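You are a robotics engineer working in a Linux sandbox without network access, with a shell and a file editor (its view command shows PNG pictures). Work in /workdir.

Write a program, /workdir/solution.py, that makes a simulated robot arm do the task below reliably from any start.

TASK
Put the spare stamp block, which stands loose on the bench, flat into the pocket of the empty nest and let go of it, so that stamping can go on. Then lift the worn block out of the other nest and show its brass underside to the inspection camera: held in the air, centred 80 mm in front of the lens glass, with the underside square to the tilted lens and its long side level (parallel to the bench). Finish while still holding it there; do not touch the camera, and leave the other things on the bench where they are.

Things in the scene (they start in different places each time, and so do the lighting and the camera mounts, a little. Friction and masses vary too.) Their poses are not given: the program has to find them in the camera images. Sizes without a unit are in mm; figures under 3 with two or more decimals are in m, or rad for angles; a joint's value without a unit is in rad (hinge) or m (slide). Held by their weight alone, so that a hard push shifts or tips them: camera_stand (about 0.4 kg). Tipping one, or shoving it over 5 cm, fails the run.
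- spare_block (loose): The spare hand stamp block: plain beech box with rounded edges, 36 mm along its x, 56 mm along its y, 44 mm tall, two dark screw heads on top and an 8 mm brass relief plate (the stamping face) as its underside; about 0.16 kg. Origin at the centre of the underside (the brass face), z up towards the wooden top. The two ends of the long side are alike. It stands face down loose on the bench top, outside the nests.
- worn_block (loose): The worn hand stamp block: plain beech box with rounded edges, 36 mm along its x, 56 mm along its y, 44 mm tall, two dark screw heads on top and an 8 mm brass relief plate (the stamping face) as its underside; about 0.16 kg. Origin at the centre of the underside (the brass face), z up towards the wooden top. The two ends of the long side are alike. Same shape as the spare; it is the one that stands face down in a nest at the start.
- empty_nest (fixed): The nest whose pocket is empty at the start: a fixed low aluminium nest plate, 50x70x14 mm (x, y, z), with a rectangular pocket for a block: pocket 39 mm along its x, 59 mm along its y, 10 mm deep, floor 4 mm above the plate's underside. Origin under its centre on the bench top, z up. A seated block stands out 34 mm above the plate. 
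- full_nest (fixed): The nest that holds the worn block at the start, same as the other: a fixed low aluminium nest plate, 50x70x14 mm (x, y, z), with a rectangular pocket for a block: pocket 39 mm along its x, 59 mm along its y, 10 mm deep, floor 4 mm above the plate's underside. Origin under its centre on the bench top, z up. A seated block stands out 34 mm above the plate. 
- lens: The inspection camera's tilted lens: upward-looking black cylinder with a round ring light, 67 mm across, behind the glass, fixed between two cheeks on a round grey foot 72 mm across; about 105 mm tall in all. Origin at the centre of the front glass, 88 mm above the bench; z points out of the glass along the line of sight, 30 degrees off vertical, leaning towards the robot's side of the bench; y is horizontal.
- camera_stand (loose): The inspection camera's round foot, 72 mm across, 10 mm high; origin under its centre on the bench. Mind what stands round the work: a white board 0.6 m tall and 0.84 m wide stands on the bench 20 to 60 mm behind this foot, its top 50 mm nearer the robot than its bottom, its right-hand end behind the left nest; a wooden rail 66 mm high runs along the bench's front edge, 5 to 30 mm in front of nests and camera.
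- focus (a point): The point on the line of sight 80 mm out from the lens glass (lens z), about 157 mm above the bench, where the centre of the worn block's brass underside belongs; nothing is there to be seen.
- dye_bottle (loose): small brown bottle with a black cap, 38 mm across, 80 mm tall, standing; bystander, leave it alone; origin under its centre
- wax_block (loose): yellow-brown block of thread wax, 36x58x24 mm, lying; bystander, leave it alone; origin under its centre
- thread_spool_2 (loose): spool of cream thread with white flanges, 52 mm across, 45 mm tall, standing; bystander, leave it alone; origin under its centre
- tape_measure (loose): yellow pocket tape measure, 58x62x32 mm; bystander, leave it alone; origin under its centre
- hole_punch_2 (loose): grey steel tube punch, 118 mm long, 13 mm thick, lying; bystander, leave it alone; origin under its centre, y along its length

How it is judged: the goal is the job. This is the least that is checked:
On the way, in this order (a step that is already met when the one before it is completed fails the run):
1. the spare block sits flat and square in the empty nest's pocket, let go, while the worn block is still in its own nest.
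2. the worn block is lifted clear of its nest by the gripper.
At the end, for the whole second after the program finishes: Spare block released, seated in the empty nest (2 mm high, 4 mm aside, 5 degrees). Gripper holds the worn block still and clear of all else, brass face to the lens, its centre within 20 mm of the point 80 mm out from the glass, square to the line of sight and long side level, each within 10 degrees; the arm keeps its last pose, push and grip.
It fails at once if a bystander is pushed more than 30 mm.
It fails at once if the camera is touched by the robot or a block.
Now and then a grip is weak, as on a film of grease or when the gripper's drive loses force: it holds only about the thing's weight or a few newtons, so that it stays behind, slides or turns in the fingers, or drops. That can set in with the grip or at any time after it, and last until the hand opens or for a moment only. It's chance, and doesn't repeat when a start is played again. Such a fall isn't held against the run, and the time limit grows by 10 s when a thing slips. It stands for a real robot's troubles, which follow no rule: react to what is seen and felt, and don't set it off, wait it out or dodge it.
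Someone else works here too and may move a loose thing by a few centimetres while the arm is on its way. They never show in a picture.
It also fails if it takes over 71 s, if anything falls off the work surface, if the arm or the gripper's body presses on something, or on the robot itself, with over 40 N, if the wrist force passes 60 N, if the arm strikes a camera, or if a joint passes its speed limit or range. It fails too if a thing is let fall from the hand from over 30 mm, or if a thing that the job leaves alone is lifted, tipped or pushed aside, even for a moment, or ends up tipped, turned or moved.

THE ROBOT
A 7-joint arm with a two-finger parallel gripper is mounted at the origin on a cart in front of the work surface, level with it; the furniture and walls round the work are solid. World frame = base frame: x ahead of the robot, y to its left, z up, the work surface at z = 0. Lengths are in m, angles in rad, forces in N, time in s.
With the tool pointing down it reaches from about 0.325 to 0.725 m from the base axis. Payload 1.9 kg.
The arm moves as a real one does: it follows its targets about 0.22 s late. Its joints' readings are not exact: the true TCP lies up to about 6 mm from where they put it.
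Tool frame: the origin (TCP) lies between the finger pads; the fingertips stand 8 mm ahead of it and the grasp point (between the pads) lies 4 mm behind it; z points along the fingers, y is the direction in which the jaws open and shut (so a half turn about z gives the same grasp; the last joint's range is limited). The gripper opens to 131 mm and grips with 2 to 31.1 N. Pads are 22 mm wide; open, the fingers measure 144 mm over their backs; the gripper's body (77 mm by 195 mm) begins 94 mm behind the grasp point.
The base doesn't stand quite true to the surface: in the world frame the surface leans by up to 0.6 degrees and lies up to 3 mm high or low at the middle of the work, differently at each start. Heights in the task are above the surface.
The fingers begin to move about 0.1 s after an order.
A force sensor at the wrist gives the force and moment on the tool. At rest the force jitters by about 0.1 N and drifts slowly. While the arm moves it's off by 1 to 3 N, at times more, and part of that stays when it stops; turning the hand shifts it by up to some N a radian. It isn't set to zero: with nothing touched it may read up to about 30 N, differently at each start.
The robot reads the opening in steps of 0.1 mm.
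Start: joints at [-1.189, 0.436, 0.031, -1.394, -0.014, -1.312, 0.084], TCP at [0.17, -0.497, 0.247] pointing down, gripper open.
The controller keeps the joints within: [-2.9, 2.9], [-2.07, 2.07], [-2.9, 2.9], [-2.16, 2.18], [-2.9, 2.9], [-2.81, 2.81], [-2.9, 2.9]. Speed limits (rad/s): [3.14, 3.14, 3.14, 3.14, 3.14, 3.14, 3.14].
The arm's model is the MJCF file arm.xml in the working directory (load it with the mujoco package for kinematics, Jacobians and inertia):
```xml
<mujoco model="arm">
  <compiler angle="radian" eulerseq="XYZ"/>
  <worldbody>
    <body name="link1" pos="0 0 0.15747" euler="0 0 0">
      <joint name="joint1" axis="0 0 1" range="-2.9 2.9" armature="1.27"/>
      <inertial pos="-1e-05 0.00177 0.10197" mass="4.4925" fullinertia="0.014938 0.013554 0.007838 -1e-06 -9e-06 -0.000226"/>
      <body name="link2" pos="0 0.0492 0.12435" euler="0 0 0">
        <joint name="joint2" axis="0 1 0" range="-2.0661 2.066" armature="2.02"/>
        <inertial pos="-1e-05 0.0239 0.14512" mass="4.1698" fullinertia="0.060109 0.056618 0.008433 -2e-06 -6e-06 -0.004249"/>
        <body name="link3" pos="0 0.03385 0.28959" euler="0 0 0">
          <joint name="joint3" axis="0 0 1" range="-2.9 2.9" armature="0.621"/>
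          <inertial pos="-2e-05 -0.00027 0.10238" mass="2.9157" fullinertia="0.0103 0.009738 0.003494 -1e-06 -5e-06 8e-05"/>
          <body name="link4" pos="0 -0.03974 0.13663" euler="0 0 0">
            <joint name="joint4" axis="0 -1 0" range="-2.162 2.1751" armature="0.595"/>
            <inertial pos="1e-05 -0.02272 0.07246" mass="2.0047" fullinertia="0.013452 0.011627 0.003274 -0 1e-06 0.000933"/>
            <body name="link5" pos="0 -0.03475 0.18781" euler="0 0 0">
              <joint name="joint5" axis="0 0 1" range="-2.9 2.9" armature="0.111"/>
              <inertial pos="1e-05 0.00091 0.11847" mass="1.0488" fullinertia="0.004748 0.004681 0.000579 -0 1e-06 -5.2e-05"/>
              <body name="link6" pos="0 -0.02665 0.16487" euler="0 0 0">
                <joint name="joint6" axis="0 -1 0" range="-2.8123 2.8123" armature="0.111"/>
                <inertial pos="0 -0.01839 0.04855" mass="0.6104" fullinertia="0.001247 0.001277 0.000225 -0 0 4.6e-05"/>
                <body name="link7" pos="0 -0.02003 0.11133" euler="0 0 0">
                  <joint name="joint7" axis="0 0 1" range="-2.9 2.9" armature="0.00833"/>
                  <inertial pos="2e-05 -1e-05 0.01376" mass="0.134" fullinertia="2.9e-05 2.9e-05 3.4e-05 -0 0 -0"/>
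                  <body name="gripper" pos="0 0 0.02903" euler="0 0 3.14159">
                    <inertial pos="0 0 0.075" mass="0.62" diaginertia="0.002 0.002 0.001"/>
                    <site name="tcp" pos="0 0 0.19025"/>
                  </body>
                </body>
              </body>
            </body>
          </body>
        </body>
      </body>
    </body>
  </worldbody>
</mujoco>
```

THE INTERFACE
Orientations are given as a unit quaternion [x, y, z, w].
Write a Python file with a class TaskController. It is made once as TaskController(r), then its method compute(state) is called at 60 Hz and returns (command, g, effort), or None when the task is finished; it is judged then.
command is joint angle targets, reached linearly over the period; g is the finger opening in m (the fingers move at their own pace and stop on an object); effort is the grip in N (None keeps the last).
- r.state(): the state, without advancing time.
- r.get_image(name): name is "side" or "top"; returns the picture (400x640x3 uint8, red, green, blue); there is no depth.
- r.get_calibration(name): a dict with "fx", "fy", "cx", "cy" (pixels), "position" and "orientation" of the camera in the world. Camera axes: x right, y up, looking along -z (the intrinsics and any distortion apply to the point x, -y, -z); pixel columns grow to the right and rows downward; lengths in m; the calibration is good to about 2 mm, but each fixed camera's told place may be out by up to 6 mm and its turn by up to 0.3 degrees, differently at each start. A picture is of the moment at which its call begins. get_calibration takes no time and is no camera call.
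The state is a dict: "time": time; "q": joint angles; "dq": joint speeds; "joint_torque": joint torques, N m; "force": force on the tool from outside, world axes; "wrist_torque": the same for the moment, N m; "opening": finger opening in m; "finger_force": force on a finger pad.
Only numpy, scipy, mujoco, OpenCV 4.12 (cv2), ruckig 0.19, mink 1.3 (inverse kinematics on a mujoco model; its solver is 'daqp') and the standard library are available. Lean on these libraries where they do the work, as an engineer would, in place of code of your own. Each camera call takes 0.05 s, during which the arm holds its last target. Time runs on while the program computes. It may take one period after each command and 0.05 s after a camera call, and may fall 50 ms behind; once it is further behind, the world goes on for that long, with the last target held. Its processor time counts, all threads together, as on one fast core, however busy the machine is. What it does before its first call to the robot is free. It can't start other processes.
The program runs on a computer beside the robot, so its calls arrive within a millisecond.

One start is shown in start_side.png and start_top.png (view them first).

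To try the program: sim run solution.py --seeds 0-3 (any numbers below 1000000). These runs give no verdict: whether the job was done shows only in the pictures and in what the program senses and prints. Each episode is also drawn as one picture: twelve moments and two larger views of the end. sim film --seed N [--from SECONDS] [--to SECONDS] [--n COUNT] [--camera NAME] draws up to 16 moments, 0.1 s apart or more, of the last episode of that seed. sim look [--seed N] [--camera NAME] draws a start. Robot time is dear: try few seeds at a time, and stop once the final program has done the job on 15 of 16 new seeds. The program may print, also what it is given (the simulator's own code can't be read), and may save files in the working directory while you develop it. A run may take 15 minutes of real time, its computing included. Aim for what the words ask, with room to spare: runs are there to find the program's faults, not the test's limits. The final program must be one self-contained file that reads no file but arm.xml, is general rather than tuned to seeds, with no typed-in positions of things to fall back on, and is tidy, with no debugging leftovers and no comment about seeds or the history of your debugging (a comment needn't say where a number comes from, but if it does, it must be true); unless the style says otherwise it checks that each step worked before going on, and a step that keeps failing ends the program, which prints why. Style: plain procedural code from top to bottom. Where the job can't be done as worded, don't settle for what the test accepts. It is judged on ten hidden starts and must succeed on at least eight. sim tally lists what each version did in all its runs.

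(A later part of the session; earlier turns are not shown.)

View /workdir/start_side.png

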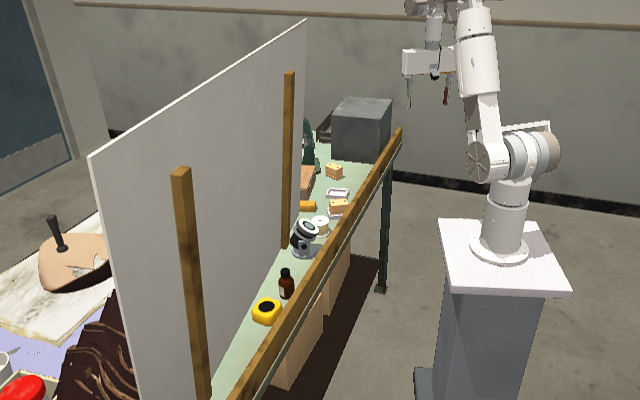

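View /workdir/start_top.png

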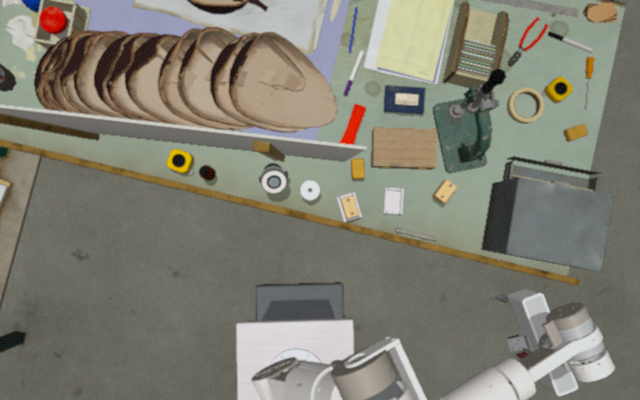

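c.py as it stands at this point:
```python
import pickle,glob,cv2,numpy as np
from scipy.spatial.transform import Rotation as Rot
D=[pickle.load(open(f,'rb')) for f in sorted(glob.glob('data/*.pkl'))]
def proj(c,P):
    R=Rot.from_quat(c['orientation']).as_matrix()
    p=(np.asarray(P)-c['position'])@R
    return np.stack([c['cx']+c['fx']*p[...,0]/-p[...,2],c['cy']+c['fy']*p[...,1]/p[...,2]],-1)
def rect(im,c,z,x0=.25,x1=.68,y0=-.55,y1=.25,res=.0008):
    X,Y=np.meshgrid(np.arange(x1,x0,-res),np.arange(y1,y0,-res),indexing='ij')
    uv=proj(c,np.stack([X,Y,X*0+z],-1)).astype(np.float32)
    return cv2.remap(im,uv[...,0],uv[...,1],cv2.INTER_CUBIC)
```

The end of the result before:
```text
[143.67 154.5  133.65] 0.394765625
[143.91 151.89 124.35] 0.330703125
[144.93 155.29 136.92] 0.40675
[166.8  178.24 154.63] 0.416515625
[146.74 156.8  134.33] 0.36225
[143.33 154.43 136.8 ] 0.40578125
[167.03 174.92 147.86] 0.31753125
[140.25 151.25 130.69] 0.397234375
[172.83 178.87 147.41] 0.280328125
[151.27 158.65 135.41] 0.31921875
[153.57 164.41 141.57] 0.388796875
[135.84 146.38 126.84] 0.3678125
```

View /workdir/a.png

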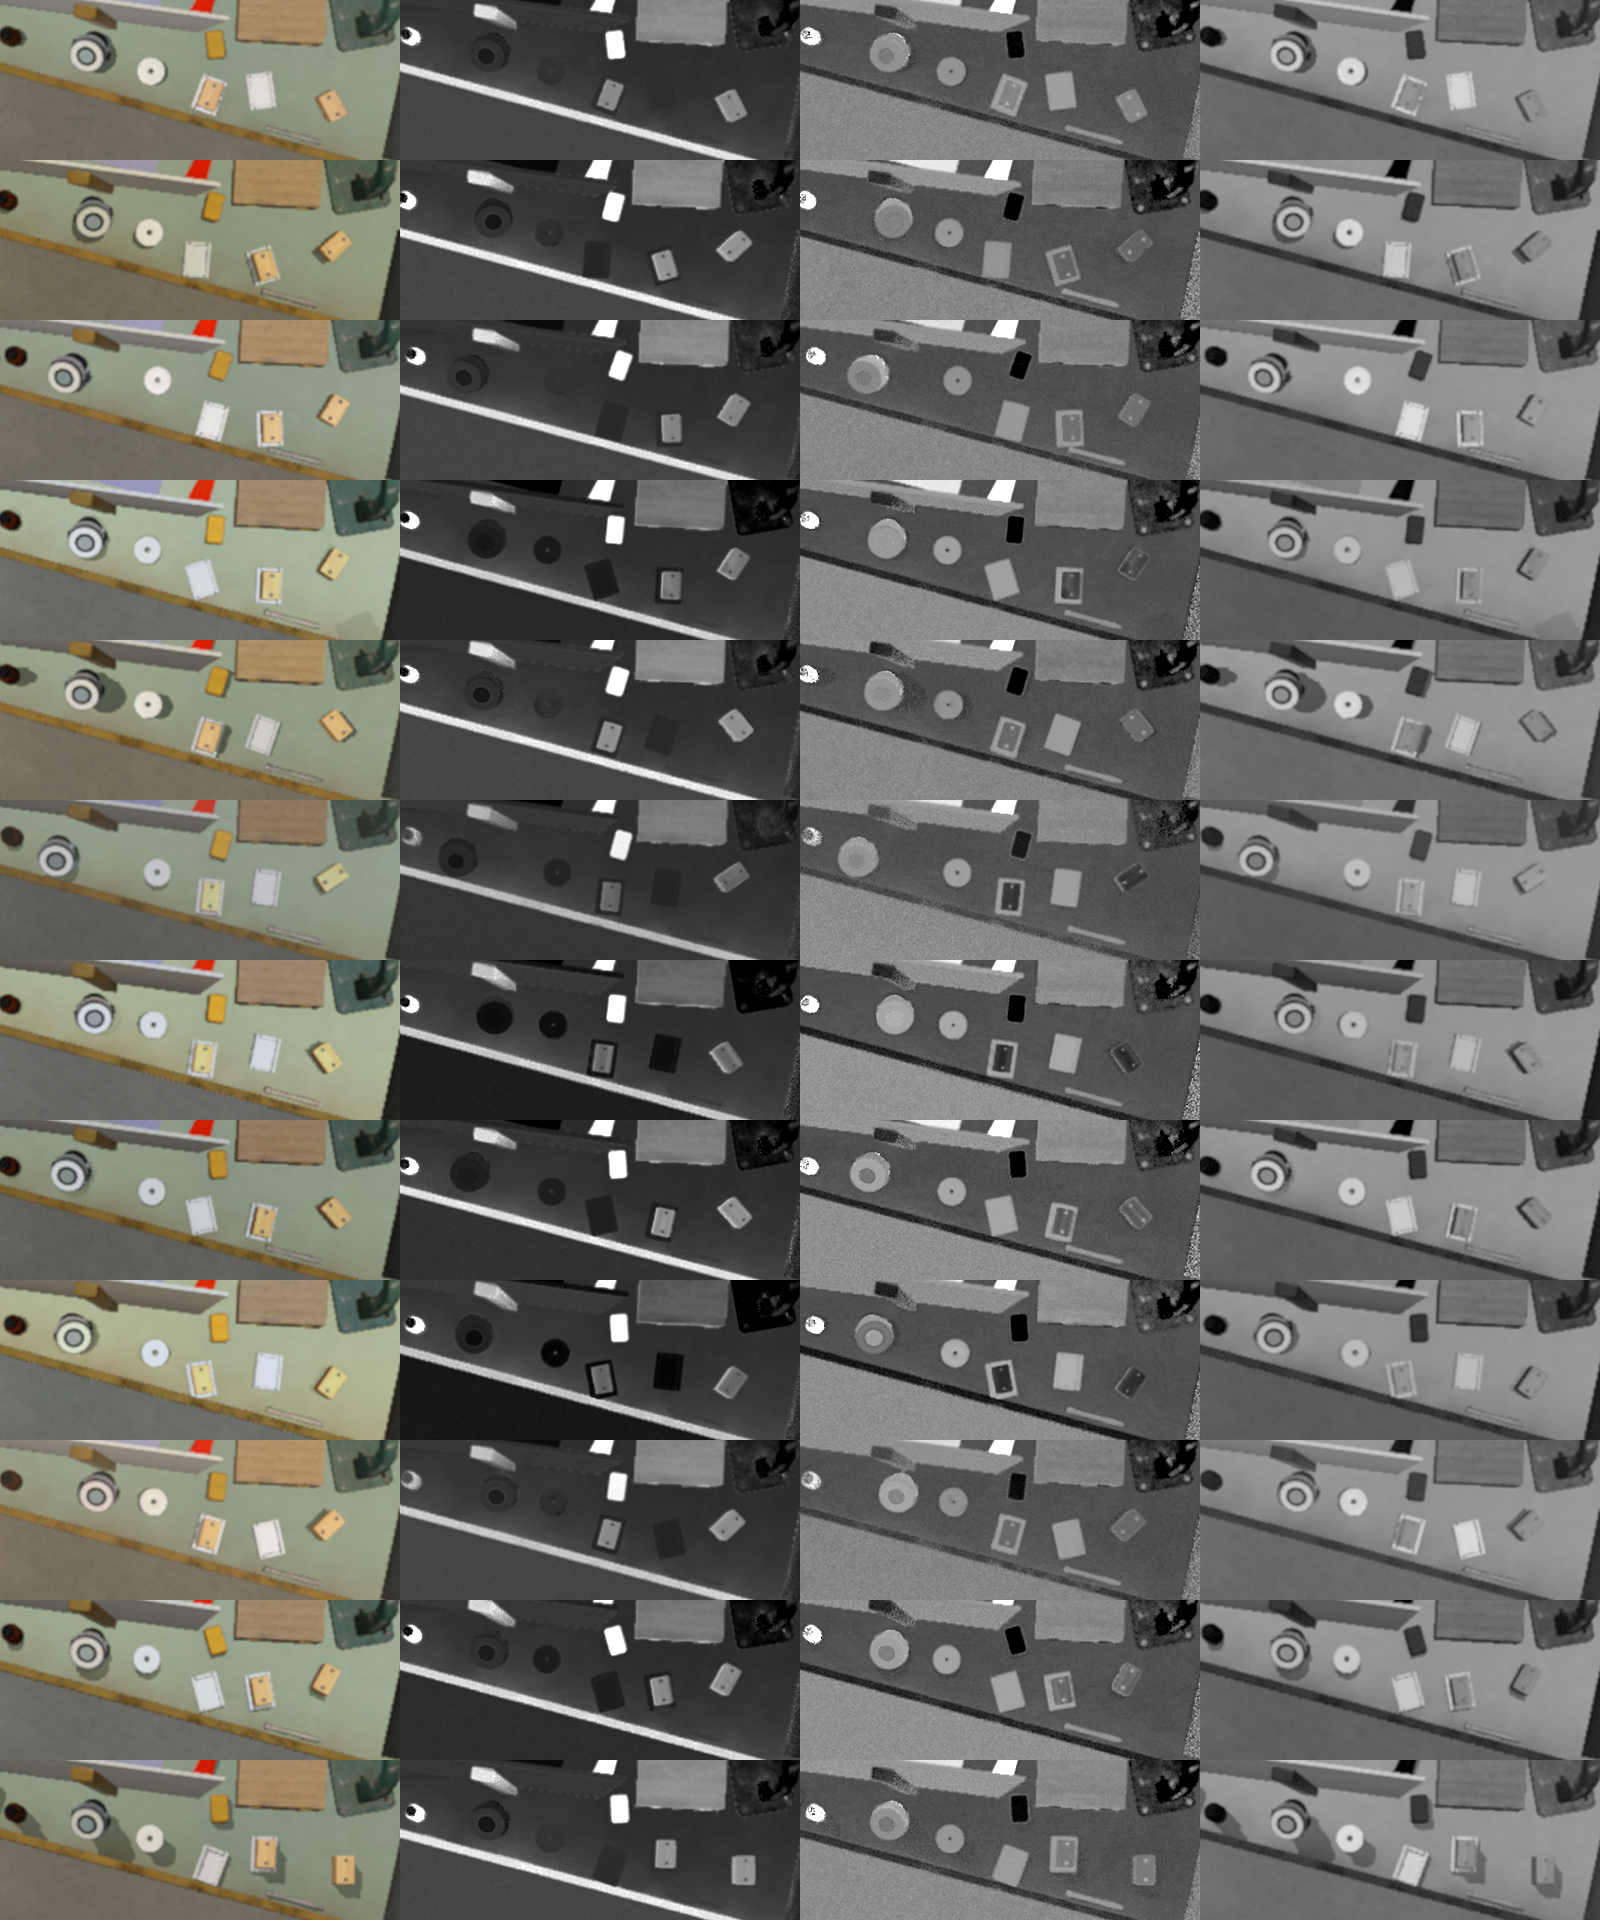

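```bash
cd /workdir; cat > p_vision.py <<'E'
"""Seat the spare stamp block in the empty nest, then show the worn one to the lens.

The top camera finds the things.  The fingertips then feel out the empty pocket,
which ties that camera to the arm.  The side camera watches how a block sits in
the fingers.  Every function that moves the arm is a generator that yields once
per control period, so do_job() reads from top to bottom.
"""
import itertools
from types import SimpleNamespace

import cv2
import mink
import mujoco
import numpy as np
import ruckig
from scipy.optimize import least_squares
from scipy.spatial.transform import Rotation

cv2.setNumThreads(1)

# Sizes (m).  A block's or nest's frame has x across, y along and z up.
BLOCK = np.array([0.036, 0.056, 0.044])
NEST = np.array([0.050, 0.070, 0.014])
POCKET = np.array([0.039, 0.059, 0.010])
POCKET_FLOOR = 0.004
SCREW_Y, SCREW_RADIUS = 0.018, 0.0035
LENS_HEIGHT, LENS_TILT, FOCUS = 0.088, np.radians(30), 0.080
RING_RADIUS, BARREL_RADIUS, GLASS_RADIUS = 0.032, 0.019, 0.014
FINGER_TIP, FINGER_WIDTH, FINGER_THICKNESS = 0.008, 0.022, 0.0065
REACH = (0.325, 0.725)
PLAN_STEP = 0.002
X, Y, Z = np.eye(3)


class Failure(Exception):
    """A step that cannot be completed; the message says why."""


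# ---------------------------------------------------------------- geometry

def pose(xyz=(0, 0, 0), yaw=0.0, pitch=0.0, roll=0.0):
    """4x4 pose: yaw about z, then pitch about the new x, then roll about the new y."""
    T = np.eye(4)
    T[:3, :3] = Rotation.from_euler("ZXY", [yaw, pitch, roll]).as_matrix()
    T[:3, 3] = xyz
    return T


def apply(T, points):
    return np.asarray(points) @ T[:3, :3].T + T[:3, 3]


def outward_yaw(yaw):
    """Of the two alike headings of a long side, the one whose y points away from the robot."""
    return yaw % np.pi - np.pi


def rectangle(size, z):
    return np.array([[1, 1, 0], [-1, 1, 0], [-1, -1, 0], [1, -1, 0]]) * size / 2 + z * Z


def box(size):
    return np.vstack([rectangle(size, 0), rectangle(size, size[2])])


def disc(radius, centre=(0, 0, 0), corners=20):
    a = np.linspace(0, 2 * np.pi, corners, endpoint=False)
    return np.c_[np.cos(a), np.sin(a), 0 * a] * radius + centre


# ------------------------------------------------------------------ vision

def take_picture(r, name, frames=1):
    """A picture (the mean of some frames) together with its calibration."""
    image = np.mean([r.get_image(name) for _ in range(frames)], axis=0, dtype=np.float32)
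    cal = r.get_calibration(name)
    return SimpleNamespace(image=image, centre=np.array([cal["cx"], cal["cy"]]),
                           focal=np.array([cal["fx"], -cal["fy"]]),
                           position=np.array(cal["position"]),
                           axes=Rotation.from_quat(cal["orientation"]).as_matrix())


def project(view, points):
    p = (points - view.position) @ view.axes
    return view.centre + view.focal * p[..., :2] / -p[..., 2:]


def plan_point(cell):
    """World x, y of a (column, row) of the plan view."""
    return np.array([cell[1] * PLAN_STEP + 0.25, cell[0] * PLAN_STEP - 0.65])


def plan_view(view, height):
    """The top picture on a level grid, in units of the bench's colour, and the cells in reach."""
    x, y = plan_point(np.meshgrid(np.arange(650), np.arange(250)))
    pixel = project(view, np.dstack([x, y, np.full_like(x, height)])).astype(np.float32)
    plan = cv2.remap(view.image, pixel[..., 0], pixel[..., 1], cv2.INTER_LINEAR)
    radius = np.hypot(x, y)
    in_reach = (radius > REACH[0]) & (radius < REACH[1])
    red, green, blue = cv2.split(plan)
    bench = in_reach & (green > red + 2) & (green > blue + 4) & (green > 90)
    if not bench.any():
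        raise Failure("the bench top cannot be seen")
    return (plan + 1) / np.median(plan[bench][::5], axis=0), in_reach


def warmth(colour):
    """About 0 for bench and metal, 0.2 for beech, over 0.4 for wax and the rail."""
    return (colour[..., 0] - colour[..., 2]) / (colour[..., 0] + colour[..., 2])


def is_metal(plan):
    red, green, blue = cv2.split(plan)
    return ((red + blue - 2 * green) / (red + blue + 2 * green) > 0.025) & (warmth(plan) < 0.08)


def find_rectangles(mask, in_reach, size, slack):
    """(x, y, yaw) of the patches in reach that are rectangles of about this size, best first."""
    mask = cv2.morphologyEx(mask.astype(np.uint8), cv2.MORPH_OPEN, np.ones((3, 3)))
    mask = cv2.morphologyEx(mask, cv2.MORPH_CLOSE, np.ones((4, 4)), anchor=(2, 2))
    mask = cv2.morphologyEx(mask, cv2.MORPH_OPEN, cv2.getStructuringElement(cv2.MORPH_ELLIPSE, (9, 9)))
    found = []
    for contour in cv2.findContours(mask, cv2.RETR_LIST, cv2.CHAIN_APPROX_SIMPLE)[0]:
        cell, sides, angle = cv2.minAreaRect(contour)
        error = np.abs((np.sort(sides) + 0.5) * PLAN_STEP - size[:2]).max()
        if (error < slack and in_reach[int(cell[1]), int(cell[0])]
                and cv2.contourArea(contour) > 0.75 * sides[0] * sides[1]):
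            yaw = -np.radians(angle + (90 if sides[0] < sides[1] else 0))
            found.append((error, *plan_point(cell), outward_yaw(yaw)))
    return [np.array(f[1:]) for f in sorted(found)]


def pixels_around(view, points, margin):
    """Coordinates and colours of the pixels within a margin of the outline of some points."""
    outline = cv2.convexHull(np.round(project(view, points)).astype(np.int32))
    mask = np.zeros(view.image.shape[:2], np.uint8)
    cv2.fillConvexPoly(mask, outline, 1)
    cv2.polylines(mask, [outline], True, 1, 2 * margin)
    rows, columns = np.nonzero(mask)
    return np.c_[columns, rows].astype(float), view.image[rows, columns]


def coverage(view, points, pixels, blur):
    """How much of each pixel the convex hull of some points covers."""
    corners = project(view, points)
    corners = corners[cv2.convexHull(corners.astype(np.float32), returnPoints=False)[:, 0]]
    edges = np.roll(corners, -1, axis=0) - corners
    normals = edges[:, ::-1] * [-1, 1] / np.linalg.norm(edges, axis=1, keepdims=True)
    depth = (pixels @ normals.T - (corners * normals).sum(axis=1)).min(axis=1)
    return 0.5 + 0.5 * np.tanh(depth / blur)


def fit_shapes(view, shapes_at, guess, scale, margin, brightness_weight):
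    """Fit a stack of plain-coloured convex shapes (the first is rearmost) to a picture.

    The colours are solved for.  A low brightness weight makes the fit blind to shadows.
    Returns the parameters and the share of the picture's variance that is left unexplained.
    """
    pixels, colours = pixels_around(view, np.vstack(shapes_at(guess)), margin)
    grey = np.ones(3) / np.sqrt(3)
    colours = colours - (1 - brightness_weight) * np.outer(colours @ grey, grey)

    def residual(step):
        layers = np.ones((len(pixels), 1))
        for shape in shapes_at(guess + step * scale):
            alpha = coverage(view, shape, pixels, 0.9)[:, None]
            layers = np.hstack([layers * (1 - alpha), alpha])
        paint = np.linalg.solve(layers.T @ layers + 1e-3 * np.eye(layers.shape[1]), layers.T @ colours)
        return (layers @ paint - colours).ravel()

    fit = least_squares(lambda s: residual(s - 10), np.full(len(guess), 10.0), diff_step=1e-3,
                        loss="soft_l1", f_scale=5.0, xtol=1e-3, ftol=1e-4, max_nfev=15)
    return guess + (fit.x - 10) * scale, np.mean(fit.fun ** 2) / colours.var(axis=0).mean()


def nest_shapes(T):
    return [apply(T, box(NEST)), apply(T, rectangle(NEST, NEST[2]))]


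def block_shapes(T):
    screws = [disc(SCREW_RADIUS, (0, y, BLOCK[2]), 8) for y in (SCREW_Y, -SCREW_Y)]
    return [apply(T, shape) for shape in [box(BLOCK), rectangle(BLOCK, BLOCK[2]), *screws]]


def fit_level_thing(top, shapes, guess, height):
    """Pose of a level thing whose origin is at this height, and the fit's unexplained share."""
    p, misfit = fit_shapes(top, lambda p: shapes(pose((p[0], p[1], height), p[2])),
                           guess, np.array([0.001, 0.001, 0.03]), 3, 0.25)
    return pose((p[0], p[1], height), outward_yaw(p[2])), misfit


def find_empty_nest(top):
    plan, in_reach = plan_view(top, NEST[2])
    for guess in find_rectangles(is_metal(plan) & (plan.min(axis=2) > 0.9), in_reach, NEST, 0.009):
        return fit_level_thing(top, nest_shapes, guess, 0.0)[0]
    raise Failure("the empty nest cannot be found")


def find_blocks(top):
    """Each upright block in sight, with its pose and whether it stands in a nest."""
    plan, in_reach = plan_view(top, BLOCK[2])
    beech = (warmth(plan) > 0.11) & (warmth(plan) < 0.38)
    metal = is_metal(plan)
    x, y = plan_point(np.meshgrid(np.arange(plan.shape[1]), np.arange(plan.shape[0])))
    blocks = []
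    for guess in find_rectangles(beech, in_reach, BLOCK + 0.003, 0.011):
        nested = metal[np.hypot(x - guess[0], y - guess[1]) < 0.042].sum() * PLAN_STEP ** 2 > 5e-4
        if nested:
            T, misfit = fit_level_thing(
                top, lambda T: nest_shapes(T @ pose(-POCKET_FLOOR * Z))[:1] + block_shapes(T),
                guess, POCKET_FLOOR)
        else:
            T, misfit = fit_level_thing(top, block_shapes, guess, 0.0)
        blocks.append(SimpleNamespace(pose=T, nested=nested, misfit=misfit))
    return blocks


def lens_pose(x, y, azimuth):
    """The lens frame; at azimuth 0 it leans along the world's -x."""
    return pose((x, y, LENS_HEIGHT), azimuth, roll=-LENS_TILT)


def lens_shapes(p):
    discs = [disc(RING_RADIUS, -0.002 * Z), disc(BARREL_RADIUS), disc(GLASS_RADIUS)]
    return [apply(lens_pose(*p), d) for d in discs]


def find_lens(top, side):
    """The lens's place from the top picture, its azimuth from its ellipses in the side picture."""
    plan, in_reach = plan_view(top, LENS_HEIGHT)
    row, column = np.mgrid[-18:19, -18:19] * PLAN_STEP
    radius = np.hypot(row / np.cos(LENS_TILT), column)
    template = np.select([radius < GLASS_RADIUS, radius < BARREL_RADIUS, radius < RING_RADIUS],
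                         [0.6, 0.1, 1.0], 0.5).astype(np.float32)
    score = cv2.matchTemplate(plan.min(axis=2).astype(np.float32),
                              cv2.GaussianBlur(template, (0, 0), 1), cv2.TM_CCOEFF_NORMED)
    _, best, _, cell = cv2.minMaxLoc(np.pad(score, 18) * in_reach)
    if best < 0.5:
        raise Failure("the lens cannot be found")
    scale = np.array([0.001, 0.001, 0.05])
    above, _ = fit_shapes(top, lens_shapes, np.r_[plan_point(cell), 0.0], scale, 1, 1.0)
    fits = [fit_shapes(side, lens_shapes, above + [0, dy, 0], scale, 1, 1.0) for dy in (-0.012, 0, 0.012)]
    aside, _ = min(fits, key=lambda fit: fit[1])
    aside, misfit = fit_shapes(side, lens_shapes, aside, scale, 1, 1.0)
    print('lens',round(best,2),above,aside,np.degrees([above[2],aside[2]]),misfit) #DBG
    return lens_pose(above[0], above[1], aside[2]), aside
E
cat > t.py <<'E'
from c import D,np,cv2
from p_vision import *
import time,sys
np.set_printoptions(precision=4,suppress=True,linewidth=200)
class R:
    def __init__(s,d): s.d=d;s.i=0
    def get_image(s,n): s.i+=1; return s.d[n][s.i%4]
    def get_calibration(s,n): return s.d[n+'_cal']
def draw(v,shapes,c,h=22,k=7):
    c=np.round(project(v,c)).astype(int)
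    im=cv2.resize(v.image[c[1]-h:c[1]+h,c[0]-h:c[0]+h].astype(np.uint8),None,fx=k,fy=k,interpolation=cv2.INTER_CUBIC)
    for s in shapes:
        p=((project(v,s)-c+h+.5)*k-.5)
        cv2.polylines(im,[cv2.convexHull(np.round(p*16).astype(np.int32))],True,(255,0,0),1,cv2.LINE_AA,4)
    return im
yaw=lambda T:np.degrees(np.arctan2(T[1,1],T[0,1]))
if __name__=='__main__':
  rows=[]
  for i,d in enumerate(D):
    t=time.time()
    r=R(d); top=take_picture(r,'top',2); side=take_picture(r,'side')
    N=find_empty_nest(top); B=find_blocks(top); t1=time.time();L,a=find_lens(top,side)
    print(i,'%.2f %.2f'%(t1-t,time.time()-t1),N[:2,3],'%.1f'%yaw(N),[(b.pose[:2,3],'%.1f'%yaw(b.pose),bool(b.nested),'%.3f'%b.misfit) for b in B])
    B.sort(key=lambda b:b.nested)
    rows.append(np.hstack([draw(top,nest_shapes(N),N[:3,3])]+[draw(top,block_shapes(b.pose),b.pose[:3,3]) for b in B[:2]]+[draw(top,lens_shapes([*L[:2,3],a[2]]),L[:3,3]),draw(side,lens_shapes(a),lens_pose(*a)[:3,3]),draw(side,block_shapes(B[0].pose),B[0].pose[:3,3])]))
  cv2.imwrite('a.png',np.vstack(rows[:6])[...,::-1])
E
python t.py
```

View /workdir/a.png

```text
lens 0.8 [ 0.5328  0.0723 -0.3171] [ 0.5258  0.0806 -0.4234] [-18.1682 -24.261 ] 0.21714537513535945
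0 0.11 0.12 [ 0.4695 -0.2722] 7.7 [(array([ 0.4607, -0.1675]), '-20.6', True, '0.052'), (array([ 0.4391, -0.409 ]), '27.3', False, '0.032')]
lens 0.87 [0.5222 0.0583 0.1835] [0.5246 0.0499 0.115 ] [10.5161  6.5894] 0.3469314187947109
1 0.09 0.10 [ 0.4524 -0.1441] -4.9 [(array([ 0.4403, -0.2759]), '16.7', True, '0.083'), (array([ 0.4783, -0.4152]), '-47.9', False, '0.059')]
lens 0.8 [ 0.5289  0.1146 -0.3658] [ 0.5297  0.1148 -0.4934] [-20.9612 -28.2691] 0.2056087111350772
2 0.09 0.12 [ 0.4492 -0.1747] -14.9 [(array([ 0.47  , -0.4139]), '-31.7', False, '0.032'), (array([ 0.4341, -0.2895]), '2.2', True, '0.069')]
lens 0.84 [ 0.5203  0.0744 -0.012 ] [ 0.5265  0.0755 -0.1019] [-0.6851 -5.8361] 0.30302328014842844
3 0.10 0.11 [ 0.4528 -0.1535] 16.7 [(array([ 0.4827, -0.413 ]), '-32.9', False, '0.060'), (array([ 0.4399, -0.2883]), '-3.0', True, '0.083')]
lens 0.82 [ 0.5345  0.0804 -0.0253] [ 0.5353  0.0926 -0.1385] [-1.4472 -7.9379] 0.3025686028809198
4 0.08 0.08 [ 0.4619 -0.2748] -19.2 [(array([ 0.4567, -0.1654]), '-17.4', True, '0.166'), (array([ 0.4793, -0.4183]), '39.0', False, '0.068')]
lens 0.89 [0.5232 0.1286 0.1608] [ 0.5233  0.1284 -0.0354] [ 9.2111 -2.0296] 0.31948291389193667
5 0.08 0.10 [ 0.4763 -0.2829] -7.9 [(array([ 0.4954, -0.4093]), '-56.5', False, '0.061'), (array([ 0.4573, -0.1693]), '-6.0', True, '0.104')]
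lens 0.87 [0.527  0.0556 0.1566] [0.5282 0.0546 0.002 ] [8.9723 0.1147] 0.39338109367849966
6 0.11 0.10 [ 0.4645 -0.2812] -11.8 [(array([ 0.4551, -0.3989]), '35.6', False, '0.095'), (array([0.626 , 0.0731]), '72.3', True, '0.532')]
lens 0.86 [ 0.5327  0.1082 -0.1701] [ 0.5331  0.1045 -0.3654] [ -9.7465 -20.9365] 0.2983468152632931
7 0.09 0.09 [ 0.4604 -0.1528] 11.9 [(array([ 0.4462, -0.273 ]), '-12.0', True, '0.074'), (array([ 0.4648, -0.4161]), '41.3', False, '0.041')]
Traceback (most recent call last):
  File "/workdir/t.py", line 22, in <module>
    N=find_empty_nest(top); B=find_blocks(top); t1=time.time();L,a=find_lens(top,side)
  File "/workdir/p_vision.py", line 196, in find_empty_nest
    raise Failure("the empty nest cannot be found")
p_vision.Failure: the empty nest cannot be found
```

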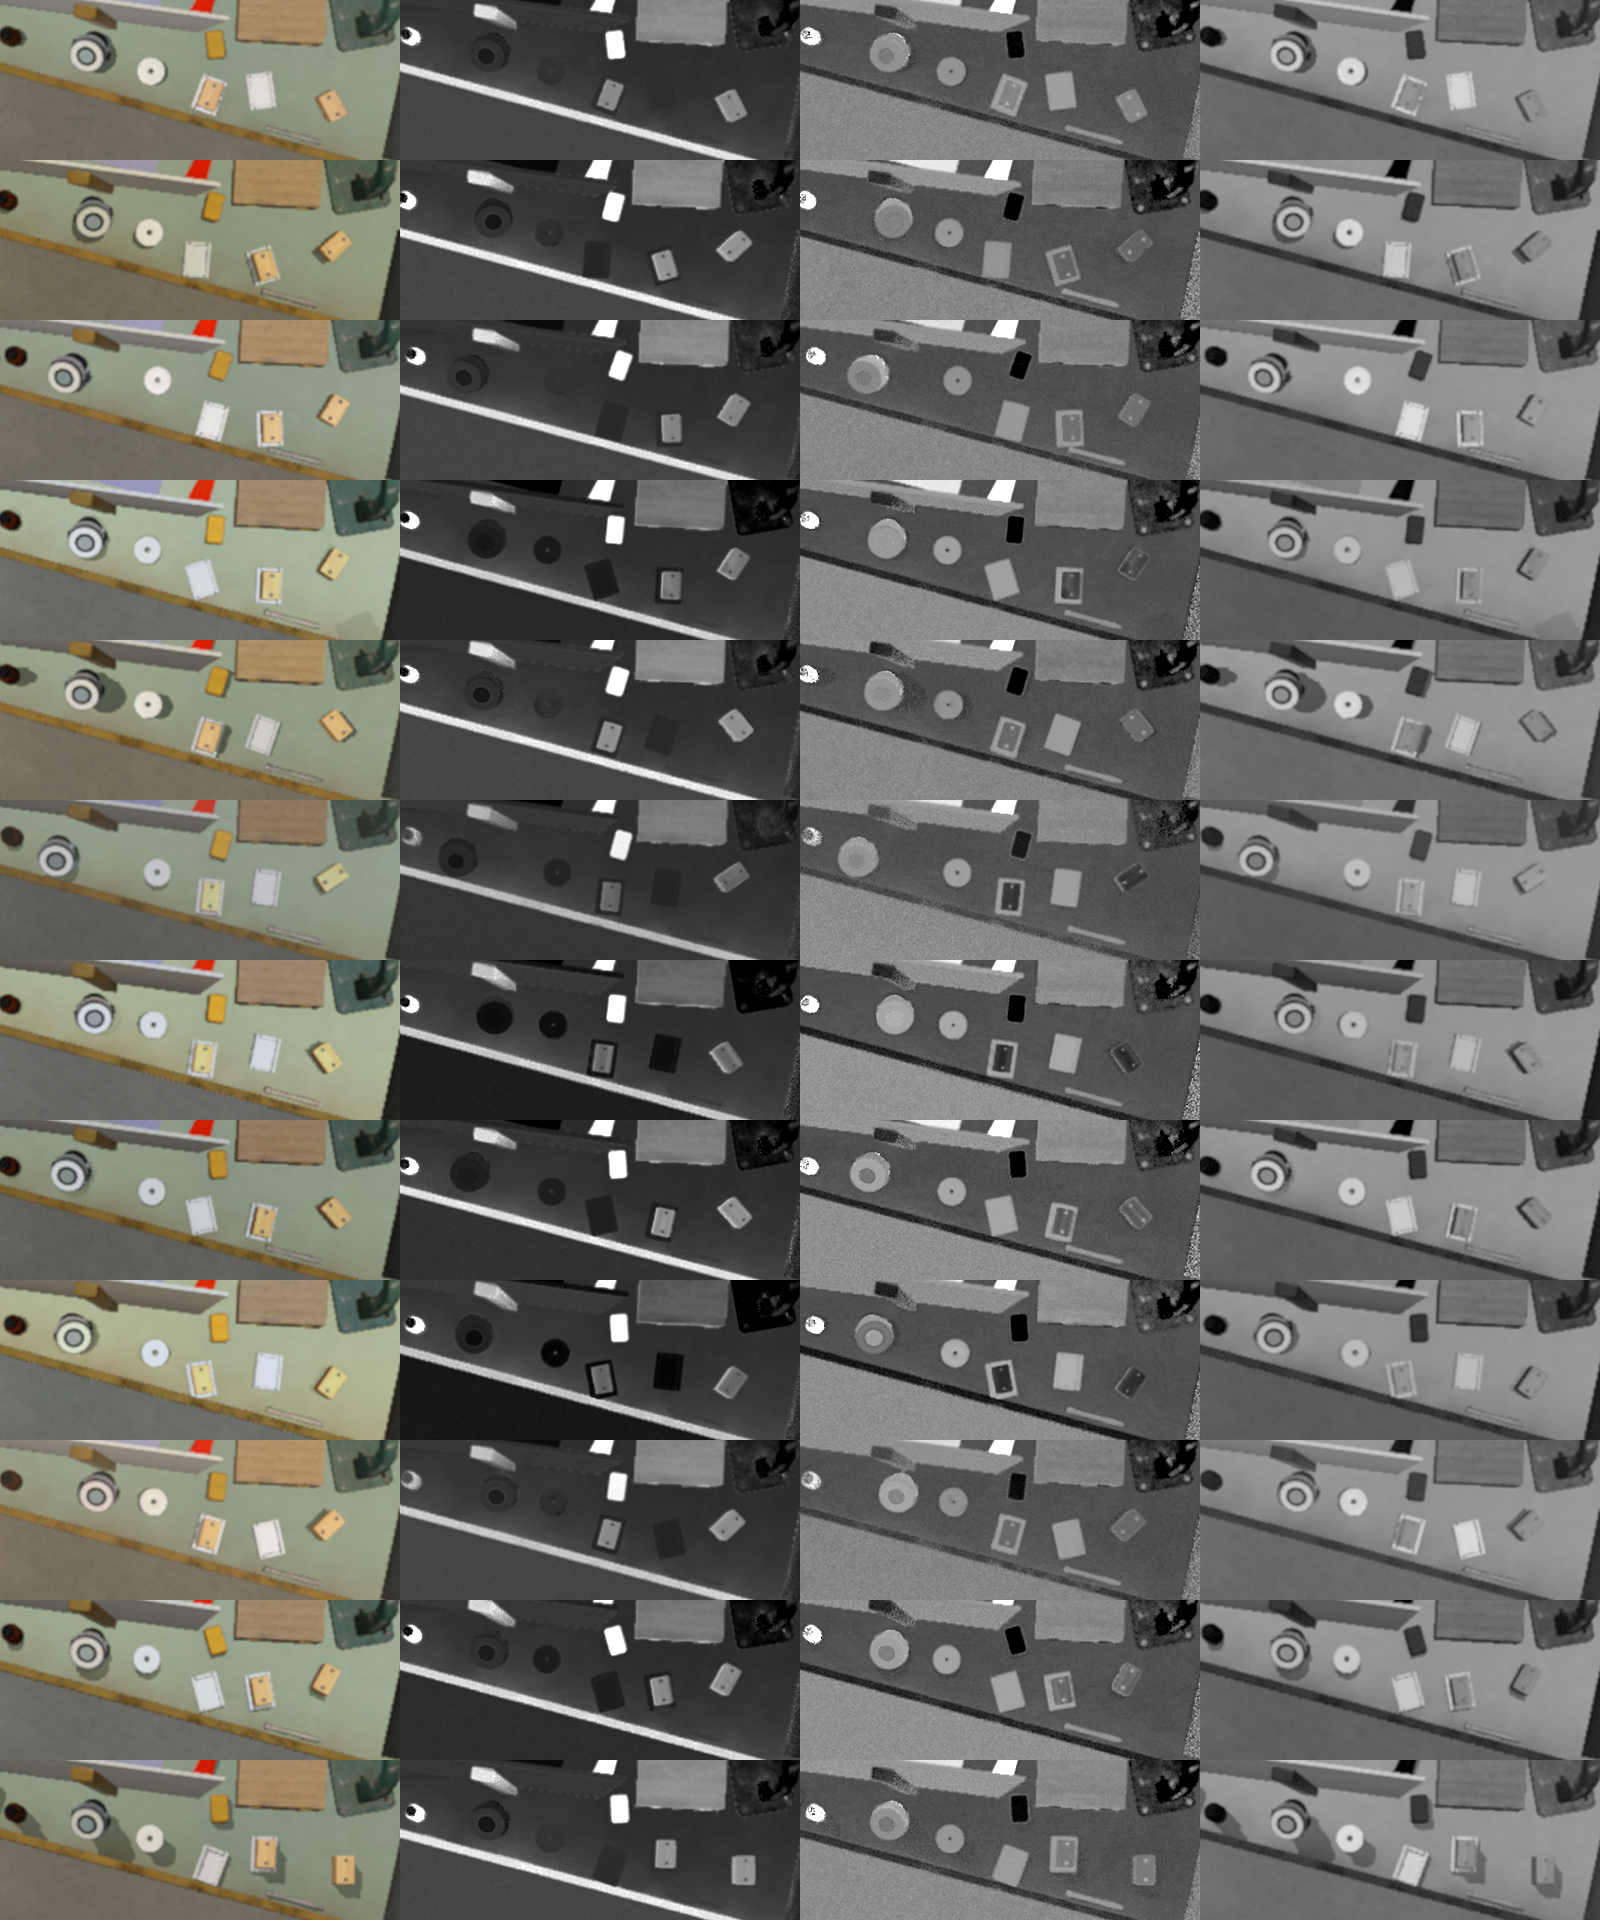

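```bash
cd /workdir; python - <<'E'
s=open('p_vision.py').read()
a=s.index('def find_rectangles'); b=s.index('def pixels_around')
s=s[:a]+'''def find_rectangles(mask, in_reach, size):
    """(x, y, yaw) of the places in reach where the mask is a rectangle of this size, best first."""
    x, y = np.mgrid[-24:25, -24:25] * PLAN_STEP
    yaws = np.linspace(-np.pi, 0, 15, endpoint=False)
    scores = []
    for yaw in yaws:
        outside = np.maximum(np.abs(x * np.cos(yaw) + y * np.sin(yaw)) - size[0] / 2,
                             np.abs(y * np.cos(yaw) - x * np.sin(yaw)) - size[1] / 2)
        core, border = outside < -0.001, (outside > 0.002) & (outside < 0.010)
        scores.append(cv2.filter2D(mask.astype(np.float32), -1, core / core.sum() - border / border.sum()))
    score = np.max(scores, axis=0) * in_reach
    found = []
    while len(found) < 5:
        _, best, _, cell = cv2.minMaxLoc(score)
        if best < 0.55:
            break
        found.append(np.r_[plan_point(cell), yaws[np.argmax([s[cell[::-1]] for s in scores])]])
        print('   cand %.2f'%best,found[-1]) #DBG
        cv2.circle(score, cell, 18, 0, -1)
    return found


'''+s[b:]
a=s.index('def find_empty_nest'); b=s.index('def lens_pose')
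s=s[:a]+'''def find_empty_nest(top):
    plan, in_reach = plan_view(top, NEST[2])
    for guess in find_rectangles(is_metal(plan) & (plan.max(axis=2) > 1.05), in_reach, NEST):
        T, misfit = fit_level_thing(top, nest_shapes, guess, 0.0)
        print('   nest misfit %.2f'%misfit) #DBG
        if misfit < 0.3:
            return T
    raise Failure("the empty nest cannot be found")


def find_blocks(top):
    """Each upright block in sight, with its pose and whether it stands in a nest."""
    plan, in_reach = plan_view(top, BLOCK[2])
    beech = (warmth(plan) > 0.09) & (warmth(plan) < 0.38)
    metal = is_metal(plan) & (plan.max(axis=2) > 0.6)
    x, y = plan_point(np.meshgrid(np.arange(plan.shape[1]), np.arange(plan.shape[0])))
    blocks = []
    for guess in find_rectangles(beech, in_reach, BLOCK):
        nested = metal[np.hypot(x - guess[0], y - guess[1]) < 0.042].sum() * PLAN_STEP ** 2 > 5e-4
        print('   metal',metal[np.hypot(x - guess[0], y - guess[1]) < 0.042].sum()*4) #DBG
        if nested:
            T, misfit = fit_level_thing(
                top, lambda T: nest_shapes(T @ pose(-POCKET_FLOOR * Z))[:1] + block_shapes(T),
                guess, POCKET_FLOOR)
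        else:
            T, misfit = fit_level_thing(top, block_shapes, guess, 0.0)
        blocks.append(SimpleNamespace(pose=T, nested=nested, misfit=misfit))
    return blocks


'''+s[b:]
open('p_vision.py','w').write(s)
E
python t.py
```

View /workdir/a.png

```text
   cand 0.94 [ 0.47   -0.272  -1.4661]
   cand 0.70 [ 0.506  -0.048  -2.3038]
   cand 0.69 [ 0.658  -0.042  -3.1416]
   cand 0.59 [ 0.54    0.08   -0.6283]
   nest misfit 0.05
   cand 0.99 [ 0.46  -0.168 -1.885]
   cand 0.84 [ 0.438  -0.406  -1.0472]
   cand 0.56 [ 0.656  -0.25   -3.1416]
   cand 0.56 [ 0.612   0.042  -0.4189]
   cand 0.55 [ 0.592  -0.236  -1.6755]
   metal 1752
   metal 0
   metal 0
   metal 1988
   metal 56
lens 0.8 [ 0.5328  0.0723 -0.3171] [ 0.5258  0.0806 -0.4234] [-18.1682 -24.261 ] 0.21714537513535945
0 0.41 0.11 [ 0.4695 -0.2722] 7.7 [(array([ 0.4607, -0.1675]), '-20.6', True, '0.058'), (array([ 0.439 , -0.4089]), '27.2', False, '0.034'), (array([ 0.6515, -0.2577]), '87.5', False, '0.288'), (array([0.614 , 0.0481]), '70.9', True, '0.598'), (array([ 0.5992, -0.2435]), '-3.9', False, '0.138')]
   cand 0.99 [ 0.452  -0.144  -1.6755]
   cand 0.68 [ 0.504  -0.048  -1.4661]
   cand 0.67 [ 0.644  -0.032  -0.2094]
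   nest misfit 0.27
   cand 0.96 [ 0.44   -0.274  -1.2566]
   cand 0.85 [ 0.478  -0.412  -2.5133]
   cand 0.57 [ 0.568  -0.358  -3.1416]
   metal 1300
   metal 0
   metal 0
lens 0.87 [0.5222 0.0583 0.1835] [0.5246 0.0499 0.115 ] [10.5161  6.5894] 0.3469314187947109
1 0.31 0.10 [ 0.4524 -0.1441] -4.9 [(array([ 0.4403, -0.2759]), '16.7', True, '0.084'), (array([ 0.4783, -0.4152]), '-48.0', False, '0.059'), (array([ 0.5764, -0.3533]), '88.3', False, '0.253')]
   cand 0.93 [ 0.448 -0.174 -1.885]
   cand 0.71 [ 0.53   -0.064  -1.6755]
   cand 0.66 [ 0.654 -0.054 -1.885]
   nest misfit 0.26
   cand 0.98 [ 0.434  -0.288  -1.4661]
   cand 0.89 [ 0.47   -0.412  -2.0944]
   cand 0.56 [ 0.572  -0.372  -3.1416]
   metal 1668
   metal 0
   metal 0
lens 0.8 [ 0.5289  0.1146 -0.3658] [ 0.5297  0.1148 -0.4934] [-20.9612 -28.2691] 0.2056087111350772
2 0.31 0.10 [ 0.4493 -0.1748] -15.0 [(array([ 0.4341, -0.2895]), '2.3', True, '0.072'), (array([ 0.47  , -0.4139]), '-31.7', False, '0.033'), (array([ 0.5801, -0.368 ]), '87.2', False, '0.227')]
   cand 0.98 [ 0.452  -0.154  -1.2566]
   cand 0.68 [ 0.644  -0.038  -3.1416]
   cand 0.68 [ 0.51   -0.044  -1.4661]
   cand 0.57 [ 0.526   0.082  -0.2094]
   nest misfit 0.17
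   cand 0.97 [ 0.44   -0.286  -1.6755]
   cand 0.93 [ 0.482  -0.41   -2.0944]
   cand 0.66 [ 0.692   0.212  -0.4189]
   cand 0.59 [ 0.69    0.082  -0.2094]
   cand 0.56 [ 0.644  -0.248  -3.1416]
   metal 1560
   metal 8
   metal 1748
   metal 2708
   metal 0
lens 0.84 [ 0.5203  0.0744 -0.012 ] [ 0.5265  0.0755 -0.1019] [-0.6851 -5.8361] 0.30302328014842844
3 0.38 0.10 [ 0.4529 -0.1535] 16.7 [(array([ 0.4398, -0.2883]), '-3.0', True, '0.083'), (array([ 0.4827, -0.413 ]), '-32.9', False, '0.060'), (array([0.696 , 0.2205]), '72.1', True, '0.609'), (array([0.6835, 0.082 ]), '78.4', True, '0.654'), (array([ 0.6407, -0.2549]), '88.7', False, '0.373')]
   cand 0.99 [ 0.462 -0.274 -1.885]
   cand 0.70 [ 0.66   -0.042  -3.1416]
   cand 0.69 [ 0.522  -0.044  -2.3038]
   cand 0.57 [ 0.542   0.088  -0.4189]
   nest misfit 0.12
   cand 1.00 [ 0.456 -0.166 -1.885]
   cand 0.80 [ 0.478  -0.416  -0.8378]
   cand 0.57 [ 0.576  -0.364  -3.1416]
   cand 0.56 [ 0.606   0.046  -0.6283]
   cand 0.55 [ 0.658  -0.248  -3.1416]
   metal 1632
   metal 0
   metal 0
   metal 1440
   metal 0
lens 0.82 [ 0.5345  0.0804 -0.0253] [ 0.5353  0.0926 -0.1385] [-1.4472 -7.9379] 0.3025686028809198
4 0.35 0.09 [ 0.462  -0.2748] -19.2 [(array([ 0.4566, -0.1654]), '-17.4', True, '0.208'), (array([ 0.4794, -0.4182]), '39.0', False, '0.075'), (array([ 0.5853, -0.361 ]), '88.8', False, '0.250'), (array([0.6127, 0.0425]), '72.4', True, '0.634'), (array([ 0.6531, -0.2556]), '87.8', False, '0.312')]
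   cand 0.99 [ 0.476  -0.282  -1.6755]
   cand 0.71 [ 0.654  -0.046  -3.1416]
   cand 0.68 [ 0.506  -0.06   -2.9322]
   nest misfit 0.08
   cand 0.95 [ 0.456  -0.168  -1.6755]
   cand 0.94 [ 0.494  -0.406  -2.5133]
   cand 0.75 [ 0.622   0.086  -0.2094]
   cand 0.57 [ 0.654  -0.252  -3.1416]
   cand 0.55 [ 0.576  -0.37   -3.1416]
   metal 1896
   metal 4
   metal 1828
   metal 12
   metal 0
lens 0.89 [0.5232 0.1286 0.1608] [ 0.5233  0.1284 -0.0354] [ 9.2111 -2.0296] 0.31948291389193667
5 0.38 0.10 [ 0.4763 -0.283 ] -7.9 [(array([ 0.4574, -0.1693]), '-6.1', True, '0.128'), (array([ 0.4955, -0.4093]), '-56.4', False, '0.063'), (array([0.6234, 0.0795]), '79.5', True, '0.486'), (array([ 0.6501, -0.2589]), '86.3', False, '0.305'), (array([ 0.5832, -0.3653]), '88.6', False, '0.274')]
   cand 0.93 [ 0.464  -0.282  -1.6755]
   cand 0.71 [ 0.52   -0.056  -1.4661]
   cand 0.65 [ 0.66   -0.044  -0.2094]
   cand 0.57 [ 0.534   0.062  -0.2094]
   nest misfit 0.09
   cand 0.90 [ 0.454  -0.154  -1.6755]
   cand 0.89 [ 0.454  -0.396  -0.8378]
   cand 0.71 [ 0.624   0.078  -0.4189]
   cand 0.62 [ 0.696   0.202  -0.2094]
   cand 0.59 [ 0.694   0.084  -0.2094]
   metal 1920
   metal 0
   metal 1680
   metal 2504
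   metal 2740
lens 0.87 [0.527  0.0556 0.1566] [0.5282 0.0546 0.002 ] [8.9723 0.1147] 0.39338109367849966
6 0.42 0.10 [ 0.4645 -0.2812] -11.8 [(array([ 0.4536, -0.1539]), '-8.4', True, '0.216'), (array([ 0.4551, -0.3989]), '35.6', False, '0.098'), (array([0.6253, 0.0725]), '70.3', True, '0.577'), (array([0.7016, 0.2092]), '79.5', True, '0.608'), (array([0.6904, 0.0876]), '84.0', True, '0.611')]
   cand 0.92 [ 0.46   -0.152  -1.4661]
   cand 0.70 [ 0.506  -0.05   -2.3038]
   cand 0.67 [ 0.652  -0.038  -0.2094]
   nest misfit 0.18
   cand 0.97 [ 0.446 -0.272 -1.885]
   cand 0.87 [ 0.464  -0.414  -0.8378]
   cand 0.57 [ 0.654  -0.25   -3.1416]
   metal 1672
   metal 0
   metal 4
lens 0.86 [ 0.5327  0.1082 -0.1701] [ 0.5331  0.1045 -0.3654] [ -9.7465 -20.9365] 0.2983468152632931
7 0.31 0.09 [ 0.4604 -0.1528] 11.8 [(array([ 0.4462, -0.273 ]), '-12.0', True, '0.076'), (array([ 0.4648, -0.4161]), '41.4', False, '0.042'), (array([ 0.6504, -0.2571]), '85.6', False, '0.390')]
Traceback (most recent call last):
  File "/workdir/t.py", line 22, in <module>
    N=find_empty_nest(top); B=find_blocks(top); t1=time.time();L,a=find_lens(top,side)
  File "/workdir/p_vision.py", line 205, in find_empty_nest
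    raise Failure("the empty nest cannot be found")
p_vision.Failure: the empty nest cannot be found
```

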